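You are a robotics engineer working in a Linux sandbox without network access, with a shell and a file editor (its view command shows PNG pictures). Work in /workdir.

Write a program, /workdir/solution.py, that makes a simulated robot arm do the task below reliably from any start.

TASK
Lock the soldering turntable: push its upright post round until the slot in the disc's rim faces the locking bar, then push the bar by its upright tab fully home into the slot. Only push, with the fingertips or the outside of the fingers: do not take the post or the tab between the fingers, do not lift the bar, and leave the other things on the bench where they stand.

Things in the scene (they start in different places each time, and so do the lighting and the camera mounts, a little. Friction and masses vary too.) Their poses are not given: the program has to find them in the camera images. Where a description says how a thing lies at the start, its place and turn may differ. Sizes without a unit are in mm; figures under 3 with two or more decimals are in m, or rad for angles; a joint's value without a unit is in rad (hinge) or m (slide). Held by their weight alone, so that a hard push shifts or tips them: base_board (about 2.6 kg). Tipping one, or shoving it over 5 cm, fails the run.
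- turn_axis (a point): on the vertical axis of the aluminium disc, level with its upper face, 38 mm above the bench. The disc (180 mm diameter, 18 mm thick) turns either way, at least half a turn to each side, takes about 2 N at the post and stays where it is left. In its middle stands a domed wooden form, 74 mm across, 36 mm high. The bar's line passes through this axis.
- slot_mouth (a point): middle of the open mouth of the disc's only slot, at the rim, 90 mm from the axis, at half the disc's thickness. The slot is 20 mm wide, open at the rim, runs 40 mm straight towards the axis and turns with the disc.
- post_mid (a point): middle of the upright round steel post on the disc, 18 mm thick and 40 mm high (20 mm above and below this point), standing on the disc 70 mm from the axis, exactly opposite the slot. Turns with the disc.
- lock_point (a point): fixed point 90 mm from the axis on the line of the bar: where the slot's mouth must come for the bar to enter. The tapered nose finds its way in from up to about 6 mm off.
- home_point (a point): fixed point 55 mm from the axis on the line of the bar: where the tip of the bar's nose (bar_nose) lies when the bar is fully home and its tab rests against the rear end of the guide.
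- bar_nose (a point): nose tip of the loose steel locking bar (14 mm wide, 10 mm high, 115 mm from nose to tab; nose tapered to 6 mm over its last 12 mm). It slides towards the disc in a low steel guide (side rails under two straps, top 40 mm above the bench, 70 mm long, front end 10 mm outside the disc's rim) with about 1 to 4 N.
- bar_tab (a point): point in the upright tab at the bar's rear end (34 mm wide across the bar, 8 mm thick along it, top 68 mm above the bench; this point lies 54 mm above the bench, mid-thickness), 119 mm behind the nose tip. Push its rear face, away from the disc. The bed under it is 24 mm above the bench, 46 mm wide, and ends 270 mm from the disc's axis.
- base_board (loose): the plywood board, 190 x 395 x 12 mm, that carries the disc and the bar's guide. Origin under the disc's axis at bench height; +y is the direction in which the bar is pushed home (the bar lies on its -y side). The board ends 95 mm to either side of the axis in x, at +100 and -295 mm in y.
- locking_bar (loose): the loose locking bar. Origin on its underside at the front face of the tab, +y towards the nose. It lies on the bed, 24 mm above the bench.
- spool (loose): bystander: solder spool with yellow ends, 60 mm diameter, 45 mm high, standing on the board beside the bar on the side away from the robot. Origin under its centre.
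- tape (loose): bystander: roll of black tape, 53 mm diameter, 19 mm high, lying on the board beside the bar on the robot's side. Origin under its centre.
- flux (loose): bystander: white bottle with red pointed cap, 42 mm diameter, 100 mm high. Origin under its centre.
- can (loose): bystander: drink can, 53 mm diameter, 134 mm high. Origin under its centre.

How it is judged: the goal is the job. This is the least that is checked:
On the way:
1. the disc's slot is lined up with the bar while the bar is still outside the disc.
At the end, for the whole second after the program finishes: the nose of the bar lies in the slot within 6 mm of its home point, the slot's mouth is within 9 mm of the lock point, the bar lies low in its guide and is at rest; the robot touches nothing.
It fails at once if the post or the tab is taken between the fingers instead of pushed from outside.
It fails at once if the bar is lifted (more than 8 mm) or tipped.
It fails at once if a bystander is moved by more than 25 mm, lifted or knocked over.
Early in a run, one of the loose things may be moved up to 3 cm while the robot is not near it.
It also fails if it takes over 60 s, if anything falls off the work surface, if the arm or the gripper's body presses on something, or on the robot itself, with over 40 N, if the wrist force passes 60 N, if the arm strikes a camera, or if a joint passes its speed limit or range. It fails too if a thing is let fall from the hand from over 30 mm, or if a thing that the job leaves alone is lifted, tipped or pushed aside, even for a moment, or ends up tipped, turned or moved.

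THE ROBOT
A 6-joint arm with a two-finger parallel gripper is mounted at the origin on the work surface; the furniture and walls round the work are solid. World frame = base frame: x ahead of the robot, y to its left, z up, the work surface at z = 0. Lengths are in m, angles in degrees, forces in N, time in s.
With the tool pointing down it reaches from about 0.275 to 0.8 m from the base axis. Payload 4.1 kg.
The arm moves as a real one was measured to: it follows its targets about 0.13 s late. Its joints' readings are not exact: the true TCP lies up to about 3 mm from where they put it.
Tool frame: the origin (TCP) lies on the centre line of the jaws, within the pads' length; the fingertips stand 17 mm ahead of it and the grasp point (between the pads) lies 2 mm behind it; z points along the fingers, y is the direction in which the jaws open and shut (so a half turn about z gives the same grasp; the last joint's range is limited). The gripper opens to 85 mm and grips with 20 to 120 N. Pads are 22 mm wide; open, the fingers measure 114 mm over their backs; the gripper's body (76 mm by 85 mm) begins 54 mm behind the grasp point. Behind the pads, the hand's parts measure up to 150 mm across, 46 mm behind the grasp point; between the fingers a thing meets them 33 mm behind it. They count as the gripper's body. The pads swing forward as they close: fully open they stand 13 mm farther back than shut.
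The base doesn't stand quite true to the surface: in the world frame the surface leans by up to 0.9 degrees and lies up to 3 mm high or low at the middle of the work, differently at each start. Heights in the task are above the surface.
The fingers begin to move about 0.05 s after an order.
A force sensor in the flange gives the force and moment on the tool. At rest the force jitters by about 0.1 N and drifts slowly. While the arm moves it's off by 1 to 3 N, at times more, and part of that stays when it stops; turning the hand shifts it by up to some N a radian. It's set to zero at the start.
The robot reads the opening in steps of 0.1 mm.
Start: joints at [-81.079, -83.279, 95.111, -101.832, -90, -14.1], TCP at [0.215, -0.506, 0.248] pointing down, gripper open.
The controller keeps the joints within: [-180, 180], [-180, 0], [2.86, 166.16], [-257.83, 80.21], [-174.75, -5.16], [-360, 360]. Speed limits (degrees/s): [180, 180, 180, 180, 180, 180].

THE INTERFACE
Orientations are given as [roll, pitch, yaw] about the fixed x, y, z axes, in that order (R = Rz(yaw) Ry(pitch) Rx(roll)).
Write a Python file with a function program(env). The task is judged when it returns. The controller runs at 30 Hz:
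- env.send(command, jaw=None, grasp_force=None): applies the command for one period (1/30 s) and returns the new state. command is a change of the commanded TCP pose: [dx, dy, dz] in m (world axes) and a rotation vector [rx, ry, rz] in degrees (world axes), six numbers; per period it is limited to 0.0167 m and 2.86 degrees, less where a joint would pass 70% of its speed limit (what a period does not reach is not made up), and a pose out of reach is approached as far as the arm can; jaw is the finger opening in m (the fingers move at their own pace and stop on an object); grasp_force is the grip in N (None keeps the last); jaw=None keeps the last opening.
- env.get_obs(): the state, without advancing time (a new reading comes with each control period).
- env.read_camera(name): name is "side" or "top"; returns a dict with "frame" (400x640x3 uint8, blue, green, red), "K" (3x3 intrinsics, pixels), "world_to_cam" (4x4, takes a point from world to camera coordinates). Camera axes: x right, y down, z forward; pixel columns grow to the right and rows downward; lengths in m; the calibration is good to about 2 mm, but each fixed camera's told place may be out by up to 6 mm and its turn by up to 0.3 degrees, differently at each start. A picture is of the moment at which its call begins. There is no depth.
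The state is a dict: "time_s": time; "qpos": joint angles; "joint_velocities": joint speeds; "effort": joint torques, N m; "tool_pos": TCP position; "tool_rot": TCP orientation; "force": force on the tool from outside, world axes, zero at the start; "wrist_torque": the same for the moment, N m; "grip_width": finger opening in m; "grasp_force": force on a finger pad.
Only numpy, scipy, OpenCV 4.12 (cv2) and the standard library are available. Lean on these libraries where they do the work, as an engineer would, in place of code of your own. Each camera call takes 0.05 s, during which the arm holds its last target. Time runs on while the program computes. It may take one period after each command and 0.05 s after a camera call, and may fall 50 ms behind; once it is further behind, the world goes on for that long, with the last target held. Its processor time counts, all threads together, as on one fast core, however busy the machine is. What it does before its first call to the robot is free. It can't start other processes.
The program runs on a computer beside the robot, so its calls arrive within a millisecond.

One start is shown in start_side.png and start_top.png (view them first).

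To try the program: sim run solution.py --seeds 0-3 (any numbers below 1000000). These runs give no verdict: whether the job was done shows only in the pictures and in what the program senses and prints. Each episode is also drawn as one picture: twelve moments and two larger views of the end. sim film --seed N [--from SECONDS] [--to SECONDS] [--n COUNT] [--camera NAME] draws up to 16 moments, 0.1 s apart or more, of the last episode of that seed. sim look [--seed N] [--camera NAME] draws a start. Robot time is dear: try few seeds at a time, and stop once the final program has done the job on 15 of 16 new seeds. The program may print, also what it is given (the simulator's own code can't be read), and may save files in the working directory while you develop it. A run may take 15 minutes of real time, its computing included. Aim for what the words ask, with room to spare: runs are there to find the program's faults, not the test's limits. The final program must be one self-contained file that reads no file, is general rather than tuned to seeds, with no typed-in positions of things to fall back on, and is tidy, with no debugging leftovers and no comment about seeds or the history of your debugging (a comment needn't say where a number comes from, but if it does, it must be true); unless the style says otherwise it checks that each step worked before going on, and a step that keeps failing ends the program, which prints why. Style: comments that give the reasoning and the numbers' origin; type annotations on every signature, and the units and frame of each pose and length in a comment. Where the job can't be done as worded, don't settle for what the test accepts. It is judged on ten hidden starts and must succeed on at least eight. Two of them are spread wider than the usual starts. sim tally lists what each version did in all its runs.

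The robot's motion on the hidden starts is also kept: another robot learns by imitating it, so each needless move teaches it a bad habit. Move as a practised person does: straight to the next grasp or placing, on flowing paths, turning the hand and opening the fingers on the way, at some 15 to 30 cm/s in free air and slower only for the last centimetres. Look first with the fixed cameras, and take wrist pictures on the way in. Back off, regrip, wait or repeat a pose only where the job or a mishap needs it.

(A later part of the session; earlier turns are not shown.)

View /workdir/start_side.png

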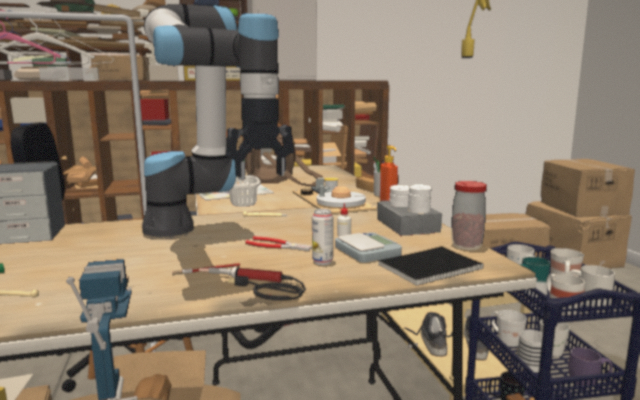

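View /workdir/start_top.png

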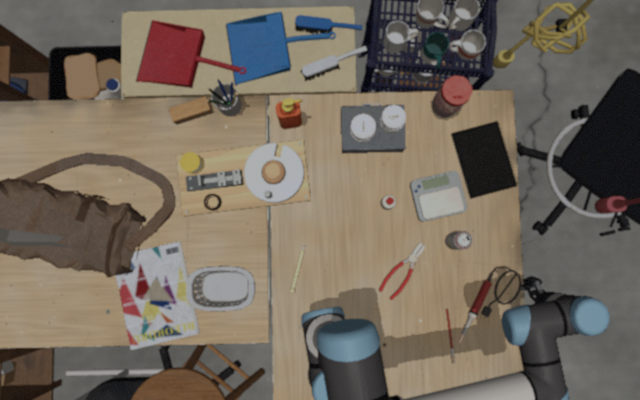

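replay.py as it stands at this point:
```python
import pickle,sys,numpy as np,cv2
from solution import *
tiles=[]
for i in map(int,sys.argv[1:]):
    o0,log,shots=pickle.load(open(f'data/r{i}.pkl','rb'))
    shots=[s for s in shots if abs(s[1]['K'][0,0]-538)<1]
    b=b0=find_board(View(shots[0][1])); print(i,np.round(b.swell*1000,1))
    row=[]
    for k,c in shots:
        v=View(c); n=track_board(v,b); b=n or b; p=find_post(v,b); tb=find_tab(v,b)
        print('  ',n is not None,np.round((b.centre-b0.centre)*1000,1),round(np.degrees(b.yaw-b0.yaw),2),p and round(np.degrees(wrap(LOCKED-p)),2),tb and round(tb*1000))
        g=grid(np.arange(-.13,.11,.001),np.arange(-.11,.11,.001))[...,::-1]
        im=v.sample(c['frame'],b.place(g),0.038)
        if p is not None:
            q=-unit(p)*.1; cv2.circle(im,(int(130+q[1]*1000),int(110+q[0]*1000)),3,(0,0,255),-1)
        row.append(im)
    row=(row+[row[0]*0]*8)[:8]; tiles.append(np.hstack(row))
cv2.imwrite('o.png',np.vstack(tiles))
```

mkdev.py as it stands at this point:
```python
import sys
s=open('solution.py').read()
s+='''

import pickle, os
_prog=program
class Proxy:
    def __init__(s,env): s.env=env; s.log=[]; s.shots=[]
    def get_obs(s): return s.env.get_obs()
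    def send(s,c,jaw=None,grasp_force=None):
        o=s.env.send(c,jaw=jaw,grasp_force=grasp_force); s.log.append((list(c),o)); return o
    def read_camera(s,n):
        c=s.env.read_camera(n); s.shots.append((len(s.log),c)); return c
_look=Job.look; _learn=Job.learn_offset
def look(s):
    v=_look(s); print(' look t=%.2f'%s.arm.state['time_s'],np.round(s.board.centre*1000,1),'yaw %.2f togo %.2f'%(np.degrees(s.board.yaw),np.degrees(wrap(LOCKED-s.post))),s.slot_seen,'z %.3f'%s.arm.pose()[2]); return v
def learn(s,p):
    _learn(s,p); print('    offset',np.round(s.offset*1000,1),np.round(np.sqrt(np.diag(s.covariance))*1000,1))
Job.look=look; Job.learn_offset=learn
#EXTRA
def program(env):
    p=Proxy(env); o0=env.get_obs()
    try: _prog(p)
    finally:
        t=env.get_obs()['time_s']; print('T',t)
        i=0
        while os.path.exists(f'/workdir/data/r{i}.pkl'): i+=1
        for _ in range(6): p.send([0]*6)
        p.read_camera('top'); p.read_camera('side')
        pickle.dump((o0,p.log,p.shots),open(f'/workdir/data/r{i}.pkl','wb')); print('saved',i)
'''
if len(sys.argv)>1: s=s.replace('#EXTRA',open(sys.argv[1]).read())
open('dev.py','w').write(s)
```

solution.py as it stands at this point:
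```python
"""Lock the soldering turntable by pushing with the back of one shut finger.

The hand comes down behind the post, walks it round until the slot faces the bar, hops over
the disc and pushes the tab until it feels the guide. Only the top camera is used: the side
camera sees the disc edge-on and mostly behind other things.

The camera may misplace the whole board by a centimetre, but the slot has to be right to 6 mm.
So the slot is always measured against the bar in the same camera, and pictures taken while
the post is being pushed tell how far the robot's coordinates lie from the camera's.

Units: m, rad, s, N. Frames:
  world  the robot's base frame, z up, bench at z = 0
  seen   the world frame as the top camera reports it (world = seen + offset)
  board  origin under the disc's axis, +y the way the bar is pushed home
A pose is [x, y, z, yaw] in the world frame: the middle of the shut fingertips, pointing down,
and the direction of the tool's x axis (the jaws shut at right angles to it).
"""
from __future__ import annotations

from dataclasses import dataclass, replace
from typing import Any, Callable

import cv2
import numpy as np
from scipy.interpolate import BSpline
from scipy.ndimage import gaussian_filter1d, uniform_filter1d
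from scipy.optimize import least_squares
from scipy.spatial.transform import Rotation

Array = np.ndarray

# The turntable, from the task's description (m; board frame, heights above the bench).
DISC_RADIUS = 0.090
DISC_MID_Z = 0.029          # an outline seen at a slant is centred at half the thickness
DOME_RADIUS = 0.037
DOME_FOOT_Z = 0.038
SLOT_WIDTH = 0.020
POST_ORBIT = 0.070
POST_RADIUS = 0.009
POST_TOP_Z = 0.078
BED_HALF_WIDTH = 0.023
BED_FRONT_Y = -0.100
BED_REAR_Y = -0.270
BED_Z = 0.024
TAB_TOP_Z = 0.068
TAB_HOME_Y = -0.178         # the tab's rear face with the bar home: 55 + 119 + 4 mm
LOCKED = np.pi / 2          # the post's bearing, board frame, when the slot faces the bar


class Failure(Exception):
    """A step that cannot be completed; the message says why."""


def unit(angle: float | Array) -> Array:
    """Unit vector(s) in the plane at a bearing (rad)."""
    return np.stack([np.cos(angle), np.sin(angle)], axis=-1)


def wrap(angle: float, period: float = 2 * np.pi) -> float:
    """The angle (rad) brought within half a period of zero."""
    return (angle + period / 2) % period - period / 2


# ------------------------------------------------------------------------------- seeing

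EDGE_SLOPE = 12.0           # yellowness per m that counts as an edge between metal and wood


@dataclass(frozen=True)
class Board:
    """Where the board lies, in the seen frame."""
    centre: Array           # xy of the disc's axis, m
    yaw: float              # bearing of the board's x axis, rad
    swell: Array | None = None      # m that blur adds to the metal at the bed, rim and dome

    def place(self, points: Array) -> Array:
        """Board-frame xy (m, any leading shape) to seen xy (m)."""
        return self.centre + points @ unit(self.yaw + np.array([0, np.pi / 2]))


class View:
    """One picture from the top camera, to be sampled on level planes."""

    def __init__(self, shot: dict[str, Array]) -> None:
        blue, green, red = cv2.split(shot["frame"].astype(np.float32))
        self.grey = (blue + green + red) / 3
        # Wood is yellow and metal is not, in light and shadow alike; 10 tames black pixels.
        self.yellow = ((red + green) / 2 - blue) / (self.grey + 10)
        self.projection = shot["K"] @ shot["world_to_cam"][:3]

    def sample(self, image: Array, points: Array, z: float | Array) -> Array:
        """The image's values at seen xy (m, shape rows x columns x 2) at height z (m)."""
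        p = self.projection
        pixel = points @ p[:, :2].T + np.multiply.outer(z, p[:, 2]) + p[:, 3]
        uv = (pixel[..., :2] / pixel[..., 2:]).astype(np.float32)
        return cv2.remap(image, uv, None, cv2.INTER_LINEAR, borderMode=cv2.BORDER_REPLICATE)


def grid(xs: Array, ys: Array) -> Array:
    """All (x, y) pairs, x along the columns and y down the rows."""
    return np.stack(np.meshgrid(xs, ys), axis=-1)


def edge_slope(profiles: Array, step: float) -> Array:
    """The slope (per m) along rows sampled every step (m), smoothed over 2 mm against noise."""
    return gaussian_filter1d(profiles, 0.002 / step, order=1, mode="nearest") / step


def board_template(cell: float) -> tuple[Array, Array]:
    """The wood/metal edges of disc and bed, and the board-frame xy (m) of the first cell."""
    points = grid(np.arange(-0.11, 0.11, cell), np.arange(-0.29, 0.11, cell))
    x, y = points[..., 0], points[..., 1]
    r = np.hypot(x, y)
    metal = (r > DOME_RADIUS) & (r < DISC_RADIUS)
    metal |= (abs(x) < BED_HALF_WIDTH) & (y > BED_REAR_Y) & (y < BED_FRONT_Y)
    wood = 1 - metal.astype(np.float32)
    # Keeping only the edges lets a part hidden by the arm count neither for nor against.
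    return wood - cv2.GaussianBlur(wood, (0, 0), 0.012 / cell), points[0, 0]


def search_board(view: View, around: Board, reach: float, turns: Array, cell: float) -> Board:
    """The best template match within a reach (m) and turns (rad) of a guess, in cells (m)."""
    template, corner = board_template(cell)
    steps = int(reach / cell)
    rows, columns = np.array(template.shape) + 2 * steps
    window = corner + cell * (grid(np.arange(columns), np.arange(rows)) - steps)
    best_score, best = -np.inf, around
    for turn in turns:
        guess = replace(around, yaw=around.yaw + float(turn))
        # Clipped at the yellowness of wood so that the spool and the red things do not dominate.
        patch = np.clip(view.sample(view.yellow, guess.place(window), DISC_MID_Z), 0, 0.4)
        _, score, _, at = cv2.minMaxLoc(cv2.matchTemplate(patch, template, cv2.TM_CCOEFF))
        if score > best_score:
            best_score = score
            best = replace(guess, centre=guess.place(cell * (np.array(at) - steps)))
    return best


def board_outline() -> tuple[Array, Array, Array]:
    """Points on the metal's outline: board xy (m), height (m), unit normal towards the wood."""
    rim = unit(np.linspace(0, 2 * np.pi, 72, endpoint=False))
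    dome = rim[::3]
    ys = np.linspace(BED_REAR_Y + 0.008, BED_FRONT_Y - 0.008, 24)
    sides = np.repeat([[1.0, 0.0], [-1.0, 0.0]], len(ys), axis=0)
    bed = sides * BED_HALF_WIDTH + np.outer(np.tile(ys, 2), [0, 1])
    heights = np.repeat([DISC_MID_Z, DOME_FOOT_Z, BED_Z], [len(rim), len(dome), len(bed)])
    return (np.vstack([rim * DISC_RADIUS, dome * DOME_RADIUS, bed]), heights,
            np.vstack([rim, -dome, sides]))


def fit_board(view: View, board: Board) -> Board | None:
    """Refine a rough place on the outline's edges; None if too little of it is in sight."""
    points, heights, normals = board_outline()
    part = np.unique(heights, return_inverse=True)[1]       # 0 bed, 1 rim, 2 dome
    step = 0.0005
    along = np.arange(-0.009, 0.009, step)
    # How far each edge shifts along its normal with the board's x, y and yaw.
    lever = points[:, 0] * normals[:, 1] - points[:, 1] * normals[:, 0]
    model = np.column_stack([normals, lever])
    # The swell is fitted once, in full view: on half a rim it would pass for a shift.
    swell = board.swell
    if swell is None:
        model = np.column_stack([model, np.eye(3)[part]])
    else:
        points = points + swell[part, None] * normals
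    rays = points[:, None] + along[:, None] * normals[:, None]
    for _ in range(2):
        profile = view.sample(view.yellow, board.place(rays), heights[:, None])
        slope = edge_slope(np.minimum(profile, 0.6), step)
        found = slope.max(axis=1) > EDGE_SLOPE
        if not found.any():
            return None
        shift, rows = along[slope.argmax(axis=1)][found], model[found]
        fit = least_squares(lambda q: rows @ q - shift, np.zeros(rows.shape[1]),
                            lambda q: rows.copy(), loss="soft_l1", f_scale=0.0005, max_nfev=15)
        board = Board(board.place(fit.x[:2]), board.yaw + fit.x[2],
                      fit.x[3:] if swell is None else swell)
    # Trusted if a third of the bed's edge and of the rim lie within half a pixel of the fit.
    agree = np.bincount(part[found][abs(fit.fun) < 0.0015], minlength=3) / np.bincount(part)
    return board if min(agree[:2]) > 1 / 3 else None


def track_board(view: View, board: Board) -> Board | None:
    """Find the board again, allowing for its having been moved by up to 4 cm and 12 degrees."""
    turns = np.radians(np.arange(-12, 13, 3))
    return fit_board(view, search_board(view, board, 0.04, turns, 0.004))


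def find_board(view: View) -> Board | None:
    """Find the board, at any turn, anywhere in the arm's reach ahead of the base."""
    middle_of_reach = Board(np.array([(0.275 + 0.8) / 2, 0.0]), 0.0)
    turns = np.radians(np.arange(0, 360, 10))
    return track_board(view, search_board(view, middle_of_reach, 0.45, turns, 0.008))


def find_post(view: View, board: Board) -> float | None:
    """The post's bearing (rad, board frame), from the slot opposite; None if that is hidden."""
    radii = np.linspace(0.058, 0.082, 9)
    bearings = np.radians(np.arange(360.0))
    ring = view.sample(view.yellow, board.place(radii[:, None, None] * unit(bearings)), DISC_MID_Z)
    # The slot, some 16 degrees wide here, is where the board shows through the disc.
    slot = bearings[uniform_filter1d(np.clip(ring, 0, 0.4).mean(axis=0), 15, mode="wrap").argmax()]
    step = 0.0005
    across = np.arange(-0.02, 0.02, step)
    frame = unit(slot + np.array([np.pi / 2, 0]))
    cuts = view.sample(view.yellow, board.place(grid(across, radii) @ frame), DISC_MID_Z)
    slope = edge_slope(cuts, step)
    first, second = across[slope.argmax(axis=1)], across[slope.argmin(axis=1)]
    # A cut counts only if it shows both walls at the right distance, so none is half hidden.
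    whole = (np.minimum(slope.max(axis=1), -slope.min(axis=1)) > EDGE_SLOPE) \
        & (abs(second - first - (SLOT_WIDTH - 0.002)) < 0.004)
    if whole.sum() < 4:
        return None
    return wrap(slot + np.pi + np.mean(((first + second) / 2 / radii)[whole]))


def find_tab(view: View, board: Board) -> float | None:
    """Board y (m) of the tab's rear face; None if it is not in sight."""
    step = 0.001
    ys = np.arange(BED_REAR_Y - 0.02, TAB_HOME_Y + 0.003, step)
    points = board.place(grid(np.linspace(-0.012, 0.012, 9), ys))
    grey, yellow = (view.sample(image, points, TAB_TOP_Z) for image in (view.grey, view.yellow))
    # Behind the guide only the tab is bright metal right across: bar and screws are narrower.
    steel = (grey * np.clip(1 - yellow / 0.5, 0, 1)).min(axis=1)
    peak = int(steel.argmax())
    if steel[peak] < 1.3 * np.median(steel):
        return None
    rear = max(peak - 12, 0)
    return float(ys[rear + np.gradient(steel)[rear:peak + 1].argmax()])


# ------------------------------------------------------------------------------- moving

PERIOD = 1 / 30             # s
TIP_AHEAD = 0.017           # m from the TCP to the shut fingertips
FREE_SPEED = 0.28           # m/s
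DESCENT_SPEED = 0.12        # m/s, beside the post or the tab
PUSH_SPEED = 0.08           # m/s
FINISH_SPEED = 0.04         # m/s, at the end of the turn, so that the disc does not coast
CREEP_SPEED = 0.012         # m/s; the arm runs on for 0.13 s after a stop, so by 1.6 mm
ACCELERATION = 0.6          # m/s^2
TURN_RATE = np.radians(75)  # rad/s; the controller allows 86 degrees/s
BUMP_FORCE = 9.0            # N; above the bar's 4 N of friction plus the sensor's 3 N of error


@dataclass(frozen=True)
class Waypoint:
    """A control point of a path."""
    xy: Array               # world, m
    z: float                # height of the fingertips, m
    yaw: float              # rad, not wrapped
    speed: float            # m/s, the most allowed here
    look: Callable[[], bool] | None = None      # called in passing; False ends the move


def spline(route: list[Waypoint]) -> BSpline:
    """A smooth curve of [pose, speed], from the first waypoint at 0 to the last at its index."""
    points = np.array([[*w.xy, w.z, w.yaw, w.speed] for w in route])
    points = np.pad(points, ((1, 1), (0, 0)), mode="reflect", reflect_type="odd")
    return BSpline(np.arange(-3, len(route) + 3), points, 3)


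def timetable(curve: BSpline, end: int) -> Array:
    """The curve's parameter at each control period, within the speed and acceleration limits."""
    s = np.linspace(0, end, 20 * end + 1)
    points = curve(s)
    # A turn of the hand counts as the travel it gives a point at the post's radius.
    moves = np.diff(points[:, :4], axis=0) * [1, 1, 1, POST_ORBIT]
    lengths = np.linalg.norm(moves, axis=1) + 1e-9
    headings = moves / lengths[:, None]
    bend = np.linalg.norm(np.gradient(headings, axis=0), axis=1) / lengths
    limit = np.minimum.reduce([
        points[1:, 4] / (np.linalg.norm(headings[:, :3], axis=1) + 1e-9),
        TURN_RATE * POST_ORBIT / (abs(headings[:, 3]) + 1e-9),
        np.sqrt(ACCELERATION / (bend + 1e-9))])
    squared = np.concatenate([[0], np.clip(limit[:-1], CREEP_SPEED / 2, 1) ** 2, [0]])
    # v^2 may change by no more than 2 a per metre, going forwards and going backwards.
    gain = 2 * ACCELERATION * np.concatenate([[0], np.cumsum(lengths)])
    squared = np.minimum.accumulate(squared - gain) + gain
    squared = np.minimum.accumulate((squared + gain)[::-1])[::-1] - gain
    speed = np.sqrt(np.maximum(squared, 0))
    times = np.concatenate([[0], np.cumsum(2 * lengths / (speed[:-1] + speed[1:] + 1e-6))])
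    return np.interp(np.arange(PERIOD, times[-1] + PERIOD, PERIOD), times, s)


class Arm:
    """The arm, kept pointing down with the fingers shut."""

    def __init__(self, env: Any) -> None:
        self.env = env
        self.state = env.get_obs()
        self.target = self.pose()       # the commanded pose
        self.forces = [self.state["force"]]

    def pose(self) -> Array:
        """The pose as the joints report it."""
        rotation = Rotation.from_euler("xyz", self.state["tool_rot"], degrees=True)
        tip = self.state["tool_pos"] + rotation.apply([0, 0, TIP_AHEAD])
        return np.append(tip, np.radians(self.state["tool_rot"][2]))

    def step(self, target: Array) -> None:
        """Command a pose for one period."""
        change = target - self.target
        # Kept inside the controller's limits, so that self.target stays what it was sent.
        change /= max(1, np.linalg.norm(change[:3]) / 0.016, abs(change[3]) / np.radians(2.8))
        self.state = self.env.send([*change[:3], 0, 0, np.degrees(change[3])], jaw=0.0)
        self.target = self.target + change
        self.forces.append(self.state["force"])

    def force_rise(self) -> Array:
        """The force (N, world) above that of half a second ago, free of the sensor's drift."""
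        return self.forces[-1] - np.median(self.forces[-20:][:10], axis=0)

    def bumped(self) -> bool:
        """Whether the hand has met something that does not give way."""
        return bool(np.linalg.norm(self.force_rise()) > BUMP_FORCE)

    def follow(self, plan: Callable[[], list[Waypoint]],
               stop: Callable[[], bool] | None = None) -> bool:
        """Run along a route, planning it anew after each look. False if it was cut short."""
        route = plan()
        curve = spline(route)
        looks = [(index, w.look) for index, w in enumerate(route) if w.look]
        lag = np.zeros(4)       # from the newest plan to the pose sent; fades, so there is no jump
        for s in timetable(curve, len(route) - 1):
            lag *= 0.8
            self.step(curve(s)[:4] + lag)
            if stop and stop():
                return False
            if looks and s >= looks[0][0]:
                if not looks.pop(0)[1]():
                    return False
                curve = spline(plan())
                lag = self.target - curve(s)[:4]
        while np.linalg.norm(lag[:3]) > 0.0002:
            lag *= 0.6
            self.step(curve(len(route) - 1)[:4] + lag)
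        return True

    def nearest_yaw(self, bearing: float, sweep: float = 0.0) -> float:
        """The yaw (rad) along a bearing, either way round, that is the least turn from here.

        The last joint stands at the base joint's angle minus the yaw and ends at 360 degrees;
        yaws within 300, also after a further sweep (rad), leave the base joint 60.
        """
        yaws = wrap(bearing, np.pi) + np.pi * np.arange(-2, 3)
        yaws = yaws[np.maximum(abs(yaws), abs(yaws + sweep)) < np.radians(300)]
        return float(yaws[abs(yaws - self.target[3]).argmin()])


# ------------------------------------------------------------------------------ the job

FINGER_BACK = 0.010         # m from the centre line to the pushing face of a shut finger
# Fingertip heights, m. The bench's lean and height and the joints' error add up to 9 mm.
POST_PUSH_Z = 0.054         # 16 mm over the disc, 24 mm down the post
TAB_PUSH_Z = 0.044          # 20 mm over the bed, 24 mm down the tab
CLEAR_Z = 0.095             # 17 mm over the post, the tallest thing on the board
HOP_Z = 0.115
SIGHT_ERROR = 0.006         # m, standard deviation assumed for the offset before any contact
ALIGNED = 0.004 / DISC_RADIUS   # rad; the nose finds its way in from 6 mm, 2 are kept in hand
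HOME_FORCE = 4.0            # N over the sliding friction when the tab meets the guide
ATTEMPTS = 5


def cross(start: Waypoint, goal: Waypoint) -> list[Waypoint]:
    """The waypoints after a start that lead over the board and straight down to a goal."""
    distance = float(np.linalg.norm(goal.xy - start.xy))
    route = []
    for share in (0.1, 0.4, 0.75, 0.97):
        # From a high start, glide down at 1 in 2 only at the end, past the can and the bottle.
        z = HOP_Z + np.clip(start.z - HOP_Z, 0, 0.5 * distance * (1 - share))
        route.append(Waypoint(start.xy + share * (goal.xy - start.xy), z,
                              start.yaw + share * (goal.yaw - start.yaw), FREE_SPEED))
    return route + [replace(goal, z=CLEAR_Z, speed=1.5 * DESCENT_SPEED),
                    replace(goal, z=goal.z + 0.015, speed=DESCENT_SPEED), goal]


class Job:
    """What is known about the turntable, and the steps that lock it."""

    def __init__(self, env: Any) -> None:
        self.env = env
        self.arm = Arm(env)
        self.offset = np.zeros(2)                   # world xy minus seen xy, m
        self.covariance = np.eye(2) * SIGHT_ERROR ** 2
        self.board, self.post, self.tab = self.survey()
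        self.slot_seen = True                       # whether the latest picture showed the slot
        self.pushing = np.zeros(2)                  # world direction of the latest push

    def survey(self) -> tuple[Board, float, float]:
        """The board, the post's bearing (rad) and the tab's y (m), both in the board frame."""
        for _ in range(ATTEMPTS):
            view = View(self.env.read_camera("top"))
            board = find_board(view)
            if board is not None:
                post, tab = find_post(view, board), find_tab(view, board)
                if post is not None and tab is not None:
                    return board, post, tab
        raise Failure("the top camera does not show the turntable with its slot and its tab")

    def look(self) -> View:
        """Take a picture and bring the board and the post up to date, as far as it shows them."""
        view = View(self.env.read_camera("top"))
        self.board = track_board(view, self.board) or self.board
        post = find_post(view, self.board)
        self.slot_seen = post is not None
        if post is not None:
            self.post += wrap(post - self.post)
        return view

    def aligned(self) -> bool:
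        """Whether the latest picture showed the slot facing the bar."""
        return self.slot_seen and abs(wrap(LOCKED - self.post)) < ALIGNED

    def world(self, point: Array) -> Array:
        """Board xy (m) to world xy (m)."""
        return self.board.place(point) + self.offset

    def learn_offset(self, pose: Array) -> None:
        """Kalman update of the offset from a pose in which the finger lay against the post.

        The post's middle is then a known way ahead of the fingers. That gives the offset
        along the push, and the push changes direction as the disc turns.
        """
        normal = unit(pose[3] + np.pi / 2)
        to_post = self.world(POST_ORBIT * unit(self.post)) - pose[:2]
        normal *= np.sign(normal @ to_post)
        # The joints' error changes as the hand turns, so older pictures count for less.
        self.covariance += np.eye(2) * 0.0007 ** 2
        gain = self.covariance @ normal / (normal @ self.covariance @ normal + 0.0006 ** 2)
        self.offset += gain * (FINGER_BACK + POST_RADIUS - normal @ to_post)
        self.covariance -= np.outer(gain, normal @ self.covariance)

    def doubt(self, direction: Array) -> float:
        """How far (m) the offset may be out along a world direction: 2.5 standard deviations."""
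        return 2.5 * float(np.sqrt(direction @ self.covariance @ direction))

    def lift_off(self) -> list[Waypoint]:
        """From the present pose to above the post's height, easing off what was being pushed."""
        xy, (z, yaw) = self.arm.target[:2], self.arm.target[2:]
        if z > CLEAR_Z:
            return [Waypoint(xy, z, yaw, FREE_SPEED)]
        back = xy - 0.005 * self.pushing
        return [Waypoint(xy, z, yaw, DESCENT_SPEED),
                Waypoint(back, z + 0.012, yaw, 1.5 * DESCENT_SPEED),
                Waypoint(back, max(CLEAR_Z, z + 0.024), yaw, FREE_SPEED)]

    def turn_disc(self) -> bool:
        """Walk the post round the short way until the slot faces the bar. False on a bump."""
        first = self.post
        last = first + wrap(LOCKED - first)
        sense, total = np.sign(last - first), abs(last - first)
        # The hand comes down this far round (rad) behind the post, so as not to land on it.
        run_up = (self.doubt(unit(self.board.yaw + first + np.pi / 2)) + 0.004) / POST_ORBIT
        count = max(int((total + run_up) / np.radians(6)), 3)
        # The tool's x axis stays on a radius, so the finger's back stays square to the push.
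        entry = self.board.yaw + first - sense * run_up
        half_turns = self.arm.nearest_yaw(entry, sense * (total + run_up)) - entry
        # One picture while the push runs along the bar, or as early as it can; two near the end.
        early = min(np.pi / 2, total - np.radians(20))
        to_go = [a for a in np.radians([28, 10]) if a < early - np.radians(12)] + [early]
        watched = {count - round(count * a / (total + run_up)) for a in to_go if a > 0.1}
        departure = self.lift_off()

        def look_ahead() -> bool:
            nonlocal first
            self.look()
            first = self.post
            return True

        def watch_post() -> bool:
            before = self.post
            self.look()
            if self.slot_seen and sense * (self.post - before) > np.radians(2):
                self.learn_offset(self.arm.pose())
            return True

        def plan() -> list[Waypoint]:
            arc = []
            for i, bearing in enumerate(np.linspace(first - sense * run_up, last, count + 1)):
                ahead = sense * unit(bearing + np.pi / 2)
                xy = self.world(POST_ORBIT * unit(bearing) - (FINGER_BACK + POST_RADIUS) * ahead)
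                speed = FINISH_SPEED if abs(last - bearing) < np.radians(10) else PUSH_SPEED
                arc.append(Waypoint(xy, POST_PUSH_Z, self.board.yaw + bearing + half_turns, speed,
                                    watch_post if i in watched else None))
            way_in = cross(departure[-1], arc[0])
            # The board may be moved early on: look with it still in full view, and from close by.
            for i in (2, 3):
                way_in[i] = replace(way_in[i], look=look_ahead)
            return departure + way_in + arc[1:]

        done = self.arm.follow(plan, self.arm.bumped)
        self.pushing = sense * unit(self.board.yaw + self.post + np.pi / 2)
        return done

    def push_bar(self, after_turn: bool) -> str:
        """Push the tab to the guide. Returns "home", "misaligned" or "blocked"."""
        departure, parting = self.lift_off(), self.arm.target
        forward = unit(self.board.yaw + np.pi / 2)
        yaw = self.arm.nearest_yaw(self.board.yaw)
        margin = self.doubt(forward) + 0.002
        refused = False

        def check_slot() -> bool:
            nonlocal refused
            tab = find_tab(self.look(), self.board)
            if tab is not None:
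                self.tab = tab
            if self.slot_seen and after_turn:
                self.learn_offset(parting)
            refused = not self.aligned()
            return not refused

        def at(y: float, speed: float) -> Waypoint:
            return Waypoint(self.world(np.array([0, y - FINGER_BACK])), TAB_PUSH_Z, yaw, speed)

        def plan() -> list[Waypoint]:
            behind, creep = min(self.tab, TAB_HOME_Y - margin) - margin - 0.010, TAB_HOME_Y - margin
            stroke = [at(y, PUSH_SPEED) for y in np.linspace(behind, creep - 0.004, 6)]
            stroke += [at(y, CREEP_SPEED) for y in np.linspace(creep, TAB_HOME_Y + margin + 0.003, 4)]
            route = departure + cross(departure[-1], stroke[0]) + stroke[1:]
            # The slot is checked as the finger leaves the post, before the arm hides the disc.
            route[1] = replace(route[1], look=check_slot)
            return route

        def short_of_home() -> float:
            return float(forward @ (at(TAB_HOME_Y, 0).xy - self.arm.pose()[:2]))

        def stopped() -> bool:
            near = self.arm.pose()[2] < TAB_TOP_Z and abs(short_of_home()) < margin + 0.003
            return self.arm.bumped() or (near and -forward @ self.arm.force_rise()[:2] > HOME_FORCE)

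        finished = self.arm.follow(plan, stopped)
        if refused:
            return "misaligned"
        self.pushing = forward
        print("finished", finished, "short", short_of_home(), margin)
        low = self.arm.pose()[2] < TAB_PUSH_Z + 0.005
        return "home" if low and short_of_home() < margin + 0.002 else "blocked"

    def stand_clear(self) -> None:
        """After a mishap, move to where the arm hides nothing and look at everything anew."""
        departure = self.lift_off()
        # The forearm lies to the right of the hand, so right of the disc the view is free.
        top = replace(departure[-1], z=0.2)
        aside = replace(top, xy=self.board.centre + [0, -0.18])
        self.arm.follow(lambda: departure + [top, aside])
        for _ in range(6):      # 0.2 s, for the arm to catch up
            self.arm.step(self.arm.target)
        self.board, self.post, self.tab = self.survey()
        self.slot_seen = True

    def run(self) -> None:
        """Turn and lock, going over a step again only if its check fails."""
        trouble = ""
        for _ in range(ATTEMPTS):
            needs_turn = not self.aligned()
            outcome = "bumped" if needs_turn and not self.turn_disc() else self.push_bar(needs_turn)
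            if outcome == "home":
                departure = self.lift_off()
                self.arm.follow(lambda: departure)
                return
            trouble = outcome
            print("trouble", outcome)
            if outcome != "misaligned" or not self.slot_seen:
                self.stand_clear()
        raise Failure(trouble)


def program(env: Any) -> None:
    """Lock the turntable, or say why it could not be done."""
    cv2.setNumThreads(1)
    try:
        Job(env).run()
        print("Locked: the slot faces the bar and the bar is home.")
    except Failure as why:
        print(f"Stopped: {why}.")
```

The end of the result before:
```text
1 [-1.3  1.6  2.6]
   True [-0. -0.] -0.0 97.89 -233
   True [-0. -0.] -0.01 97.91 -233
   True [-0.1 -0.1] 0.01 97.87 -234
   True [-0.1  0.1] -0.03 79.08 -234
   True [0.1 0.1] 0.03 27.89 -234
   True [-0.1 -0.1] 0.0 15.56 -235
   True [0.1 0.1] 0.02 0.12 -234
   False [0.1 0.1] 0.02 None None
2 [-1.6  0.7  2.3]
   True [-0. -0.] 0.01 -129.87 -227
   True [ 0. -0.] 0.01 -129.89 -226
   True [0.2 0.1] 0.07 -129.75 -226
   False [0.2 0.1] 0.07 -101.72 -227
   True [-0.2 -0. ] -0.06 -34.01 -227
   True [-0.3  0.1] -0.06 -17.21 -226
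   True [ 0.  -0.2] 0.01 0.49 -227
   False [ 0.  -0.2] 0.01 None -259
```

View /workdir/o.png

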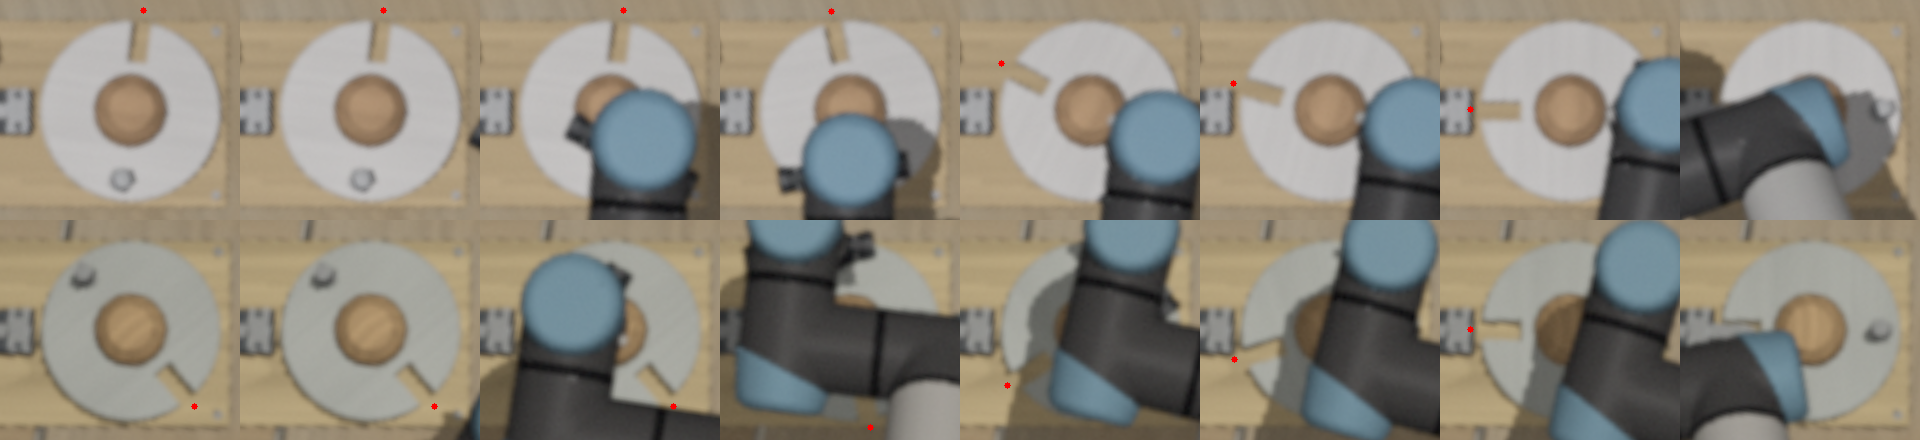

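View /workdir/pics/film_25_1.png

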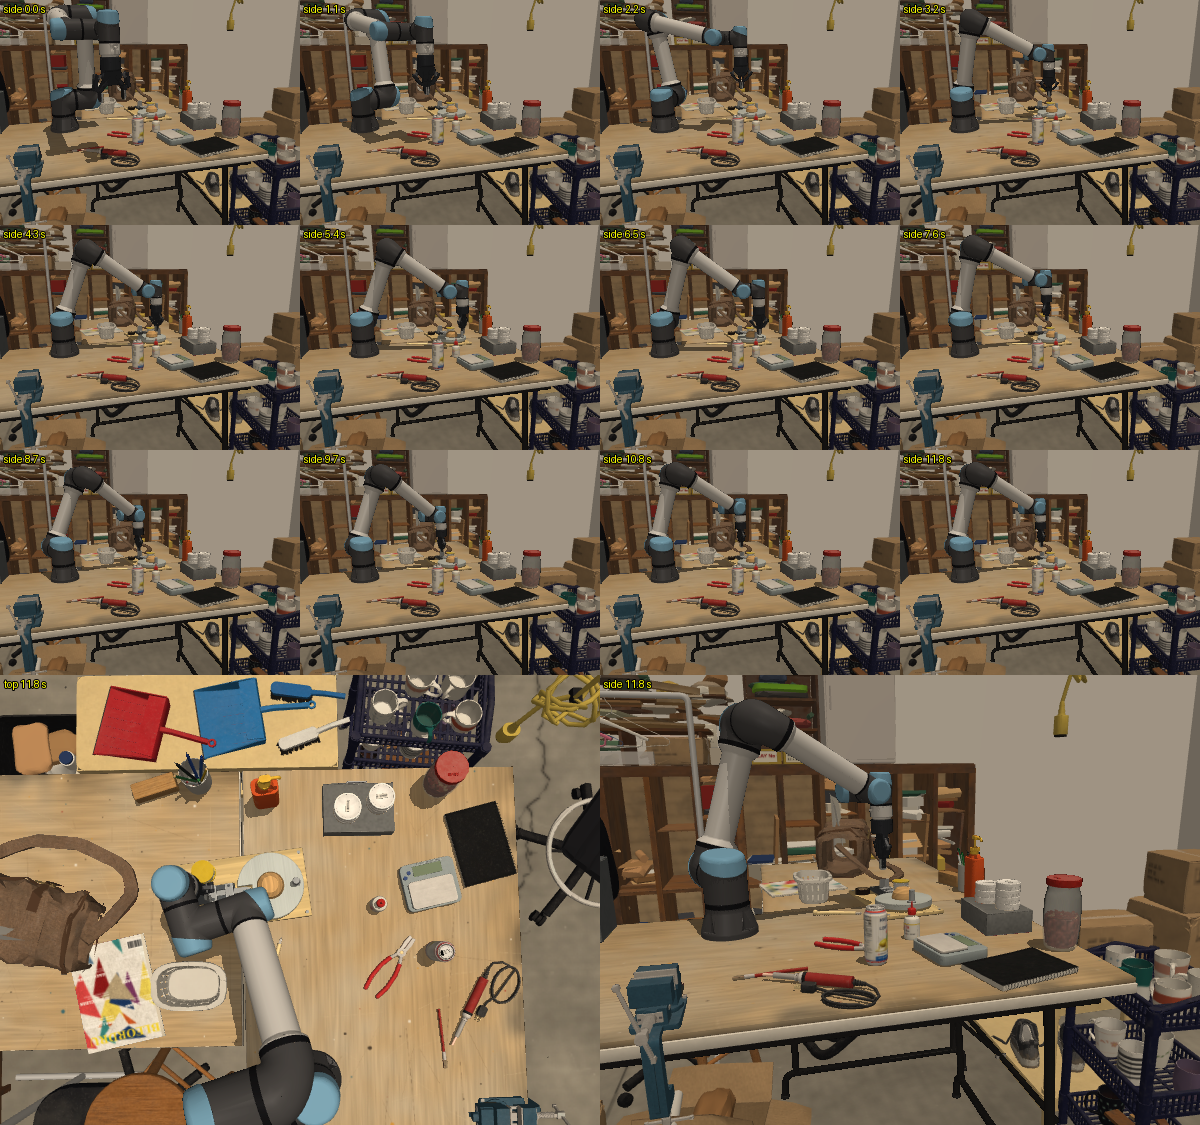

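```bash
cd /workdir; python3 - <<'E'
s=open('solution.py').read()
s=s.replace('''            if stop and stop():
                return False
''','''            if stop and stop():
                # The arm trails its target: call the target back, or it would press on.
                self.step(np.append(self.pose()[:3], self.target[3]))
                return False
''')
a=s.index('    def survey'); b=s.index('    def look(self)')
s=s[:a]+'''    def survey(self) -> tuple[Board, float, float]:
        """The board, the post's bearing (rad) and the tab's y (m), both in the board frame."""
        for _ in range(ATTEMPTS):
            view = View(self.env.read_camera("top"))
            board = find_board(view)
            tab = None if board is None else find_tab(view, board)
            if tab is not None:
                # A bar that has entered hides the slot, but also holds it in line.
                post = LOCKED if tab > TAB_ENTERED_Y else find_post(view, board)
                if post is not None:
                    return board, post, tab
        raise Failure("the top camera does not show the turntable with its slot and its tab")

'''+s[b:]
s=s.replace('''LOCKED = np.pi''','''TAB_ENTERED_Y = -0.201      # the same with the nose's 12 mm taper just inside the rim
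LOCKED = np.pi''')
s=s.replace('''        return self.slot_seen and abs(wrap(LOCKED - self.post)) < ALIGNED
''','''        if self.tab > TAB_ENTERED_Y:
            return True
        return self.slot_seen and abs(wrap(LOCKED - self.post)) < ALIGNED
''').replace('"""Whether the latest picture showed the slot facing the bar."""','"""Whether the latest picture showed the slot facing the bar, or the bar in it."""')
s=s.replace('''    def turn_disc(self) -> bool:
        """Walk the post round the short way until the slot faces the bar. False on a bump."""''','''    def turn_disc(self) -> None:
        """Walk the post round the short way until the slot should face the bar."""''')
s=s.replace('''        self.pushing = sense * unit(self.board.yaw + self.post + np.pi / 2)
        return done
''','''        ahead = unit(self.arm.target[3] - half_turns + np.pi / 2)
        self.pushing = sense * ahead
        if not done:
            self.covariance += np.eye(2) * SIGHT_ERROR ** 2     # give the post more room next time
            raise Mishap("the hand met something firm while turning the disc")
''')
a=s.index('    def push_bar'); 
s=s[:a]+'''    def push_bar(self, from_post: bool) -> None:
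        """Check the slot, hop behind the tab and push it until it is felt to meet the guide."""
        departure, parting = self.lift_off(), self.arm.target
        forward = unit(self.board.yaw + np.pi / 2)
        yaw = self.arm.nearest_yaw(self.board.yaw)
        # The guide is expected within this (m) of its place; 3 mm are for the joints' error.
        margin = self.doubt(forward) + 0.003

        def check_slot() -> None:
            tab = find_tab(self.look(), self.board)
            self.tab = self.tab if tab is None else tab
            if from_post and self.slot_seen:
                self.learn_offset(parting)
            if not self.aligned():
                raise Mishap("the slot is not seen to face the bar", clear_view=self.slot_seen)

        def at(y: float, speed: float) -> Waypoint:
            """The finger's back against a tab whose rear face is at board y (m)."""
            return Waypoint(self.world(np.array([0, y - FINGER_BACK])), TAB_PUSH_Z, yaw, speed)

        def plan() -> list[Waypoint]:
            behind = self.tab - margin - 0.010
            early, late = TAB_HOME_Y - margin, TAB_HOME_Y + margin + 0.002
            stroke = [at(y, PUSH_SPEED) for y in np.linspace(behind, early - 0.004, 6)]
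            stroke += [at(y, CREEP_SPEED) for y in np.linspace(early, late, 4)]
            route = departure + cross(departure[-1], stroke[0]) + stroke[1:]
            # The slot is checked as the finger leaves the post, before the arm hides the disc.
            route[1] = replace(route[1], look=check_slot)
            return route

        def near_home() -> bool:
            pose = self.arm.pose()
            way_left = forward @ (at(TAB_HOME_Y, 0).xy - pose[:2])
            return bool(pose[2] < TAB_PUSH_Z + 0.005 and abs(way_left) < margin + 0.002)

        def stopped() -> bool:
            resistance = -forward @ self.arm.force_rise()[:2]
            return self.arm.bumped() or (near_home() and resistance > HOME_FORCE)

        ran_out = self.arm.follow(plan, stopped)
        self.pushing = forward
        if ran_out:
            raise Mishap("the tab was not felt to meet the guide")
        # A nose that misses the slot stops 23 mm or more short, well outside the margin.
        if not near_home():
            raise Mishap("the bar stopped short of home")

    def stand_clear(self) -> None:
        """After a mishap, move to where the arm hides nothing and look at everything anew."""
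        departure = self.lift_off()
        # The forearm lies to the right of the hand, so 18 cm right of the disc the view is free.
        above = replace(departure[-1], z=0.18)      # m; over the can's 134 mm
        aside = replace(above, xy=self.board.centre + [0, -0.18])
        self.arm.follow(lambda: departure + [above, aside])
        self.arm.settle()
        self.board, self.post, self.tab = self.survey()
        self.slot_seen = True

    def run(self) -> None:
        """Turn and lock, going over a step again only if its check fails."""
        for _ in range(ATTEMPTS):
            if self.tab > TAB_HOME_Y - 0.003:       # seen home, to within a pixel
                return
            try:
                needs_turn = not self.aligned()
                if needs_turn:
                    self.turn_disc()
                self.push_bar(from_post=needs_turn)
            except Mishap as mishap:
                print(f"Check failed: {mishap}.")
                if not mishap.clear_view:
                    self.stand_clear()
                continue
            departure = self.lift_off()
            self.arm.follow(lambda: departure)
            return
        raise Failure(f"the turntable is still not locked after {ATTEMPTS} attempts")


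def program(env: Any) -> None:
    """Lock the turntable, or say why it could not be done."""
    cv2.setNumThreads(1)        # all threads' time is charged, so more of them gain nothing
    try:
        job = Job(env)
        job.run()
    except Failure as why:
        print(f"Stopped: {why}.")
        return
    miss = 1000 * DISC_RADIUS * abs(wrap(LOCKED - job.post))
    print(f"Locked: the bar is home; the slot was last seen {miss:.1f} mm off its line.")
'''
s=s.replace('''    """A step that cannot be completed; the message says why."""
''','''    """The job cannot be completed; the message says why."""


class Mishap(Exception):
    """A step's check failed; clear_view tells whether the scene is still known."""

    def __init__(self, message: str, clear_view: bool = False) -> None:
        super().__init__(message)
        self.clear_view = clear_view
''')
s=s.replace("look: Callable[[], bool] | None = None      # called in passing; False ends the move","look: Callable[[], None] | None = None      # called in passing")
s=s.replace('''                if not looks.pop(0)[1]():
                    return False
''','''                looks.pop(0)[1]()
''')
s=s.replace("False if it was cut short.","False if stop() ended it.")
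s=s.replace('''        def look_ahead() -> bool:''','''        def look_ahead() -> None:''').replace('''            first = self.post
            return True
''','''            first = self.post
''').replace("def watch_post() -> bool","def watch_post() -> None").replace('''                self.learn_offset(self.arm.pose())
            return True
''','''                self.learn_offset(self.arm.pose())
''')
s=s.replace('''    def force_rise''','''    def settle(self) -> None:
        """Hold the target for 0.2 s, so that the arm catches up with it."""
        for _ in range(6):
            self.step(self.target)

    def force_rise''')
open('solution.py','w').write(s)
s=open('mkdev.py').read()
s=s.replace("#EXTRA\ndef program","""_run=Job.run; J=[]
def run(s): J.append(s); _run(s)
Job.run=run
_follow=Arm.follow; _bumped=Arm.bumped; R=[]
def bumped(s):
    R.append(np.linalg.norm(s.force_rise())); return _bumped(s)
Arm.bumped=bumped
def follow(s,plan,stop=None):
    R.clear(); r=_follow(s,plan,stop)
    if stop: print('  max rise %.1f'%max(R[:-5]+[0]), 'done',r)
    if not r:
        j=J[0]; l=unit(j.board.yaw+np.array([0,np.pi/2]))@(s.target[:2]-j.offset-j.board.centre)
        print('  STOP short %.1f mm, doubt %.1f'%((TAB_HOME_Y-FINGER_BACK-l[1])*1000,1000*j.doubt(unit(j.board.yaw+np.pi/2))))
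    return r
Arm.follow=follow
#EXTRA
def program""")
s=s.replace("""        for _ in range(6): p.send([0]*6)
        p.read_camera('top'); p.read_camera('side')
""","""        if J:
            j=J[0]; b0=find_board(View(p.shots[0][1])); j.stand_clear()
            print('END tab %.1f'%(j.tab*1000),'board moved',np.round((j.board.centre-b0.centre)*1000,1),'%.2f'%np.degrees(j.board.yaw-b0.yaw))
""")
open('mkdev.py','w').write(s)
E
python3 mkdev.py; sim run dev.py --seeds 2-7 | grep -v drawn; python3 replay.py 3 4 5 6 7 8 >/dev/null
```

View /workdir/o.png

```text
seed 2: ran (19.0 s, 0.05 s of it while the program computed)
  peaks (forces smoothed over 0.04 s; joint_speed as a share of its limit): {'wrist_N': 6.11, 'joint_speed': 0.57}
  printed:
     look t=2.12 [543.7  28.5] yaw 162.78 togo 154.13 True z 0.202
     look t=2.77 [544.3  29.2] yaw 162.86 togo 154.78 True z 0.145
      max rise 5.1 done False
      STOP short -118.2 mm, doubt 15.0
    Check failed: the hand met something firm while turning the disc.
     look t=6.87 [543.9  28.9] yaw 162.78 togo 150.47 True z 0.159
     look t=7.18 [543.9  28.9] yaw 162.78 togo 150.53 True z 0.129
     look t=9.00 [543.9  28.9] yaw 162.77 togo 99.86 True z 0.054
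        offset [-0.5 -1.1] [7.7 3.8]
     look t=10.02 [543.8  28.8] yaw 162.77 togo 32.25 True z 0.054
        offset [-7.3  2.3] [1.1 0.7]
     look t=10.37 [543.9  28.7] yaw 162.80 togo 15.95 True z 0.054
        offset [-8.2  2.5] [0.9 0.9]
      max rise 6.7 done True
     look t=11.02 [544.  29.] yaw 162.79 togo -0.61 True z 0.059
        offset [-8.6  2.5] [0.7 1.2]
      max rise 5.1 done False
      STOP short 1.3 mm, doubt 3.1
    Locked: the bar is home; the slot was last seen 1.0 mm off its line.
    T 15.2333
    END tab -180.0 board moved [0. 0.] 0.03
    saved 5
seed 3: ran (13.57 s)
  peaks (forces smoothed over 0.04 s; joint_speed as a share of its limit): {'wrist_N': 6.46, 'joint_speed': 0.32}
  printed:
     look t=2.32 [532.4 142. ] yaw 176.92 togo -72.92 True z 0.205
     look t=3.00 [532.4 142.1] yaw 176.92 togo -72.92 False z 0.146
     look t=4.28 [532.8 141.8] yaw 177.01 togo -49.59 True z 0.054
        offset [4.8 6.4] [4.8 3.7]
     look t=4.73 [532.6 141.9] yaw 176.99 togo -31.53 True z 0.054
        offset [1.7 8.5] [1.4 1.9]
     look t=4.98 [532.5 141.9] yaw 176.94 togo -19.34 True z 0.054
        offset [1.8 8.4] [0.8 1.8]
      max rise 8.4 done True
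     look t=5.63 [532.6 141.9] yaw 176.97 togo -0.57 True z 0.059
        offset [1.2 9.1] [0.5 1.6]
      max rise 5.5 done False
      STOP short 1.6 mm, doubt 4.1
    Locked: the bar is home; the slot was last seen 0.9 mm off its line.
    T 9.8167
    END tab -178.0 board moved [0.1 0. ] 0.02
    saved 3
seed 4: ran (14.3 s)
  peaks (forces smoothed over 0.04 s; joint_speed as a share of its limit): {'wrist_N': 8.4, 'joint_speed': 0.41}
  printed:
     look t=2.02 [495.4   6.6] yaw 162.17 togo 151.94 True z 0.198
     look t=2.60 [495.5   6.7] yaw 162.19 togo 152.17 True z 0.147
     look t=4.45 [495.5   6.6] yaw 162.20 togo 95.20 True z 0.054
        offset [2.7 5.2] [5.4 2.9]
     look t=5.50 [495.5   6.7] yaw 162.18 togo 38.87 True z 0.054
        offset [5.4 3.8] [1.  0.7]
     look t=5.85 [495.4   6.7] yaw 162.18 togo 17.61 True z 0.054
        offset [4.6 4. ] [0.8 0.9]
      max rise 7.2 done True
     look t=6.50 [495.4   6.5] yaw 162.19 togo -0.12 True z 0.059
        offset [4.5 4. ] [0.7 1.2]
      max rise 5.3 done False
      STOP short 0.4 mm, doubt 3.1
    Locked: the bar is home; the slot was last seen 0.2 mm off its line.
    T 10.5833
    END tab -177.0 board moved [-0.  -0.1] 0.01
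    saved 4
seed 5: ran (13.07 s)
  peaks (forces smoothed over 0.04 s; joint_speed as a share of its limit): {'wrist_N': 7.46, 'joint_speed': 0.32}
  printed:
     look t=2.02 [530.8  36.9] yaw 168.07 togo -61.88 True z 0.198
     look t=2.63 [531.1  37.1] yaw 168.15 togo -62.48 True z 0.143
     look t=3.78 [531.   37.1] yaw 168.13 togo -48.85 True z 0.054
        offset [3.7 3.2] [4.  4.6]
     look t=4.17 [531.1  36.9] yaw 168.15 togo -30.59 True z 0.054
        offset [3.6 3.2] [1.3 2.4]
     look t=4.42 [531.   37.2] yaw 168.10 togo -18.25 True z 0.054
        offset [3.9 2.8] [0.7 2.1]
      max rise 7.0 done True
     look t=5.07 [531.   37.1] yaw 168.11 togo 0.00 True z 0.059
        offset [3.9 2.9] [0.5 1.7]
      max rise 5.1 done False
      STOP short 1.2 mm, doubt 4.3
    Locked: the bar is home; the slot was last seen 0.0 mm off its line.
    T 9.35
    END tab -177.0 board moved [-0.  -0.4] 0.04
    saved 3
seed 6: ran (12.78 s)
  peaks (forces smoothed over 0.04 s; joint_speed as a share of its limit): {'wrist_N': 5.87, 'joint_speed': 0.59}
  printed:
     look t=1.92 [507.7  61.2] yaw 170.94 togo 51.54 True z 0.193
     look t=2.47 [507.8  61.2] yaw 170.95 togo 51.47 True z 0.143
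     look t=3.68 [507.8  61.1] yaw 170.96 togo 31.21 True z 0.054
        offset [-5.6  6. ] [4.4 4.2]
     look t=4.03 [507.8  61.1] yaw 170.96 togo 17.12 True z 0.054
        offset [-5.2  6.4] [1.7 2.5]
      max rise 7.2 done True
     look t=4.68 [507.8  61.2] yaw 170.96 togo 0.50 True z 0.059
        offset [-4.5  7.1] [0.7 1.9]
      max rise 5.8 done False
      STOP short 1.0 mm, doubt 4.9
    Locked: the bar is home; the slot was last seen 0.8 mm off its line.
    T 9.0333
    END tab -179.0 board moved [-0.  0.] -0.01
    saved 6
seed 7: ran (14.72 s, 0.05 s of it while the program computed)
  peaks (forces smoothed over 0.04 s; joint_speed as a share of its limit): {'wrist_N': 6.23, 'joint_speed': 0.35}
  printed:
     look t=2.35 [556.3 114.2] yaw 166.76 togo -127.02 True z 0.206
     look t=3.03 [556.5 114.2] yaw 166.83 togo -127.02 False z 0.148
     look t=4.52 [556.2 113.8] yaw 166.77 togo -95.42 True z 0.054
        offset [0.4 4.5] [6.  0.8]
     look t=5.53 [556.5 114.3] yaw 166.82 togo -40.36 True z 0.054
        offset [-4.2  4.8] [0.8 1. ]
     look t=5.88 [556.4 114.1] yaw 166.80 togo -18.54 True z 0.054
        offset [-3.1  4.5] [0.5 1.2]
      max rise 6.5 done True
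     look t=6.53 [556.5 114.2] yaw 166.82 togo 0.91 True z 0.059
        offset [-2.5  4. ] [0.5 1.2]
      max rise 6.1 done False
      STOP short -0.5 mm, doubt 3.1
    Locked: the bar is home; the slot was last seen 1.4 mm off its line.
    T 10.95
    END tab -178.0 board moved [-0.1 -0.2] -0.04
    saved 7
6 run
Traceback (most recent call last):
  File "/workdir/replay.py", line 5, in <module>
    o0,log,shots=pickle.load(open(f'data/r{i}.pkl','rb'))
                             ~~~~^^^^^^^^^^^^^^^^^^^^^^^
FileNotFoundError: [Errno 2] No such file or directory: 'data/r8.pkl'
```

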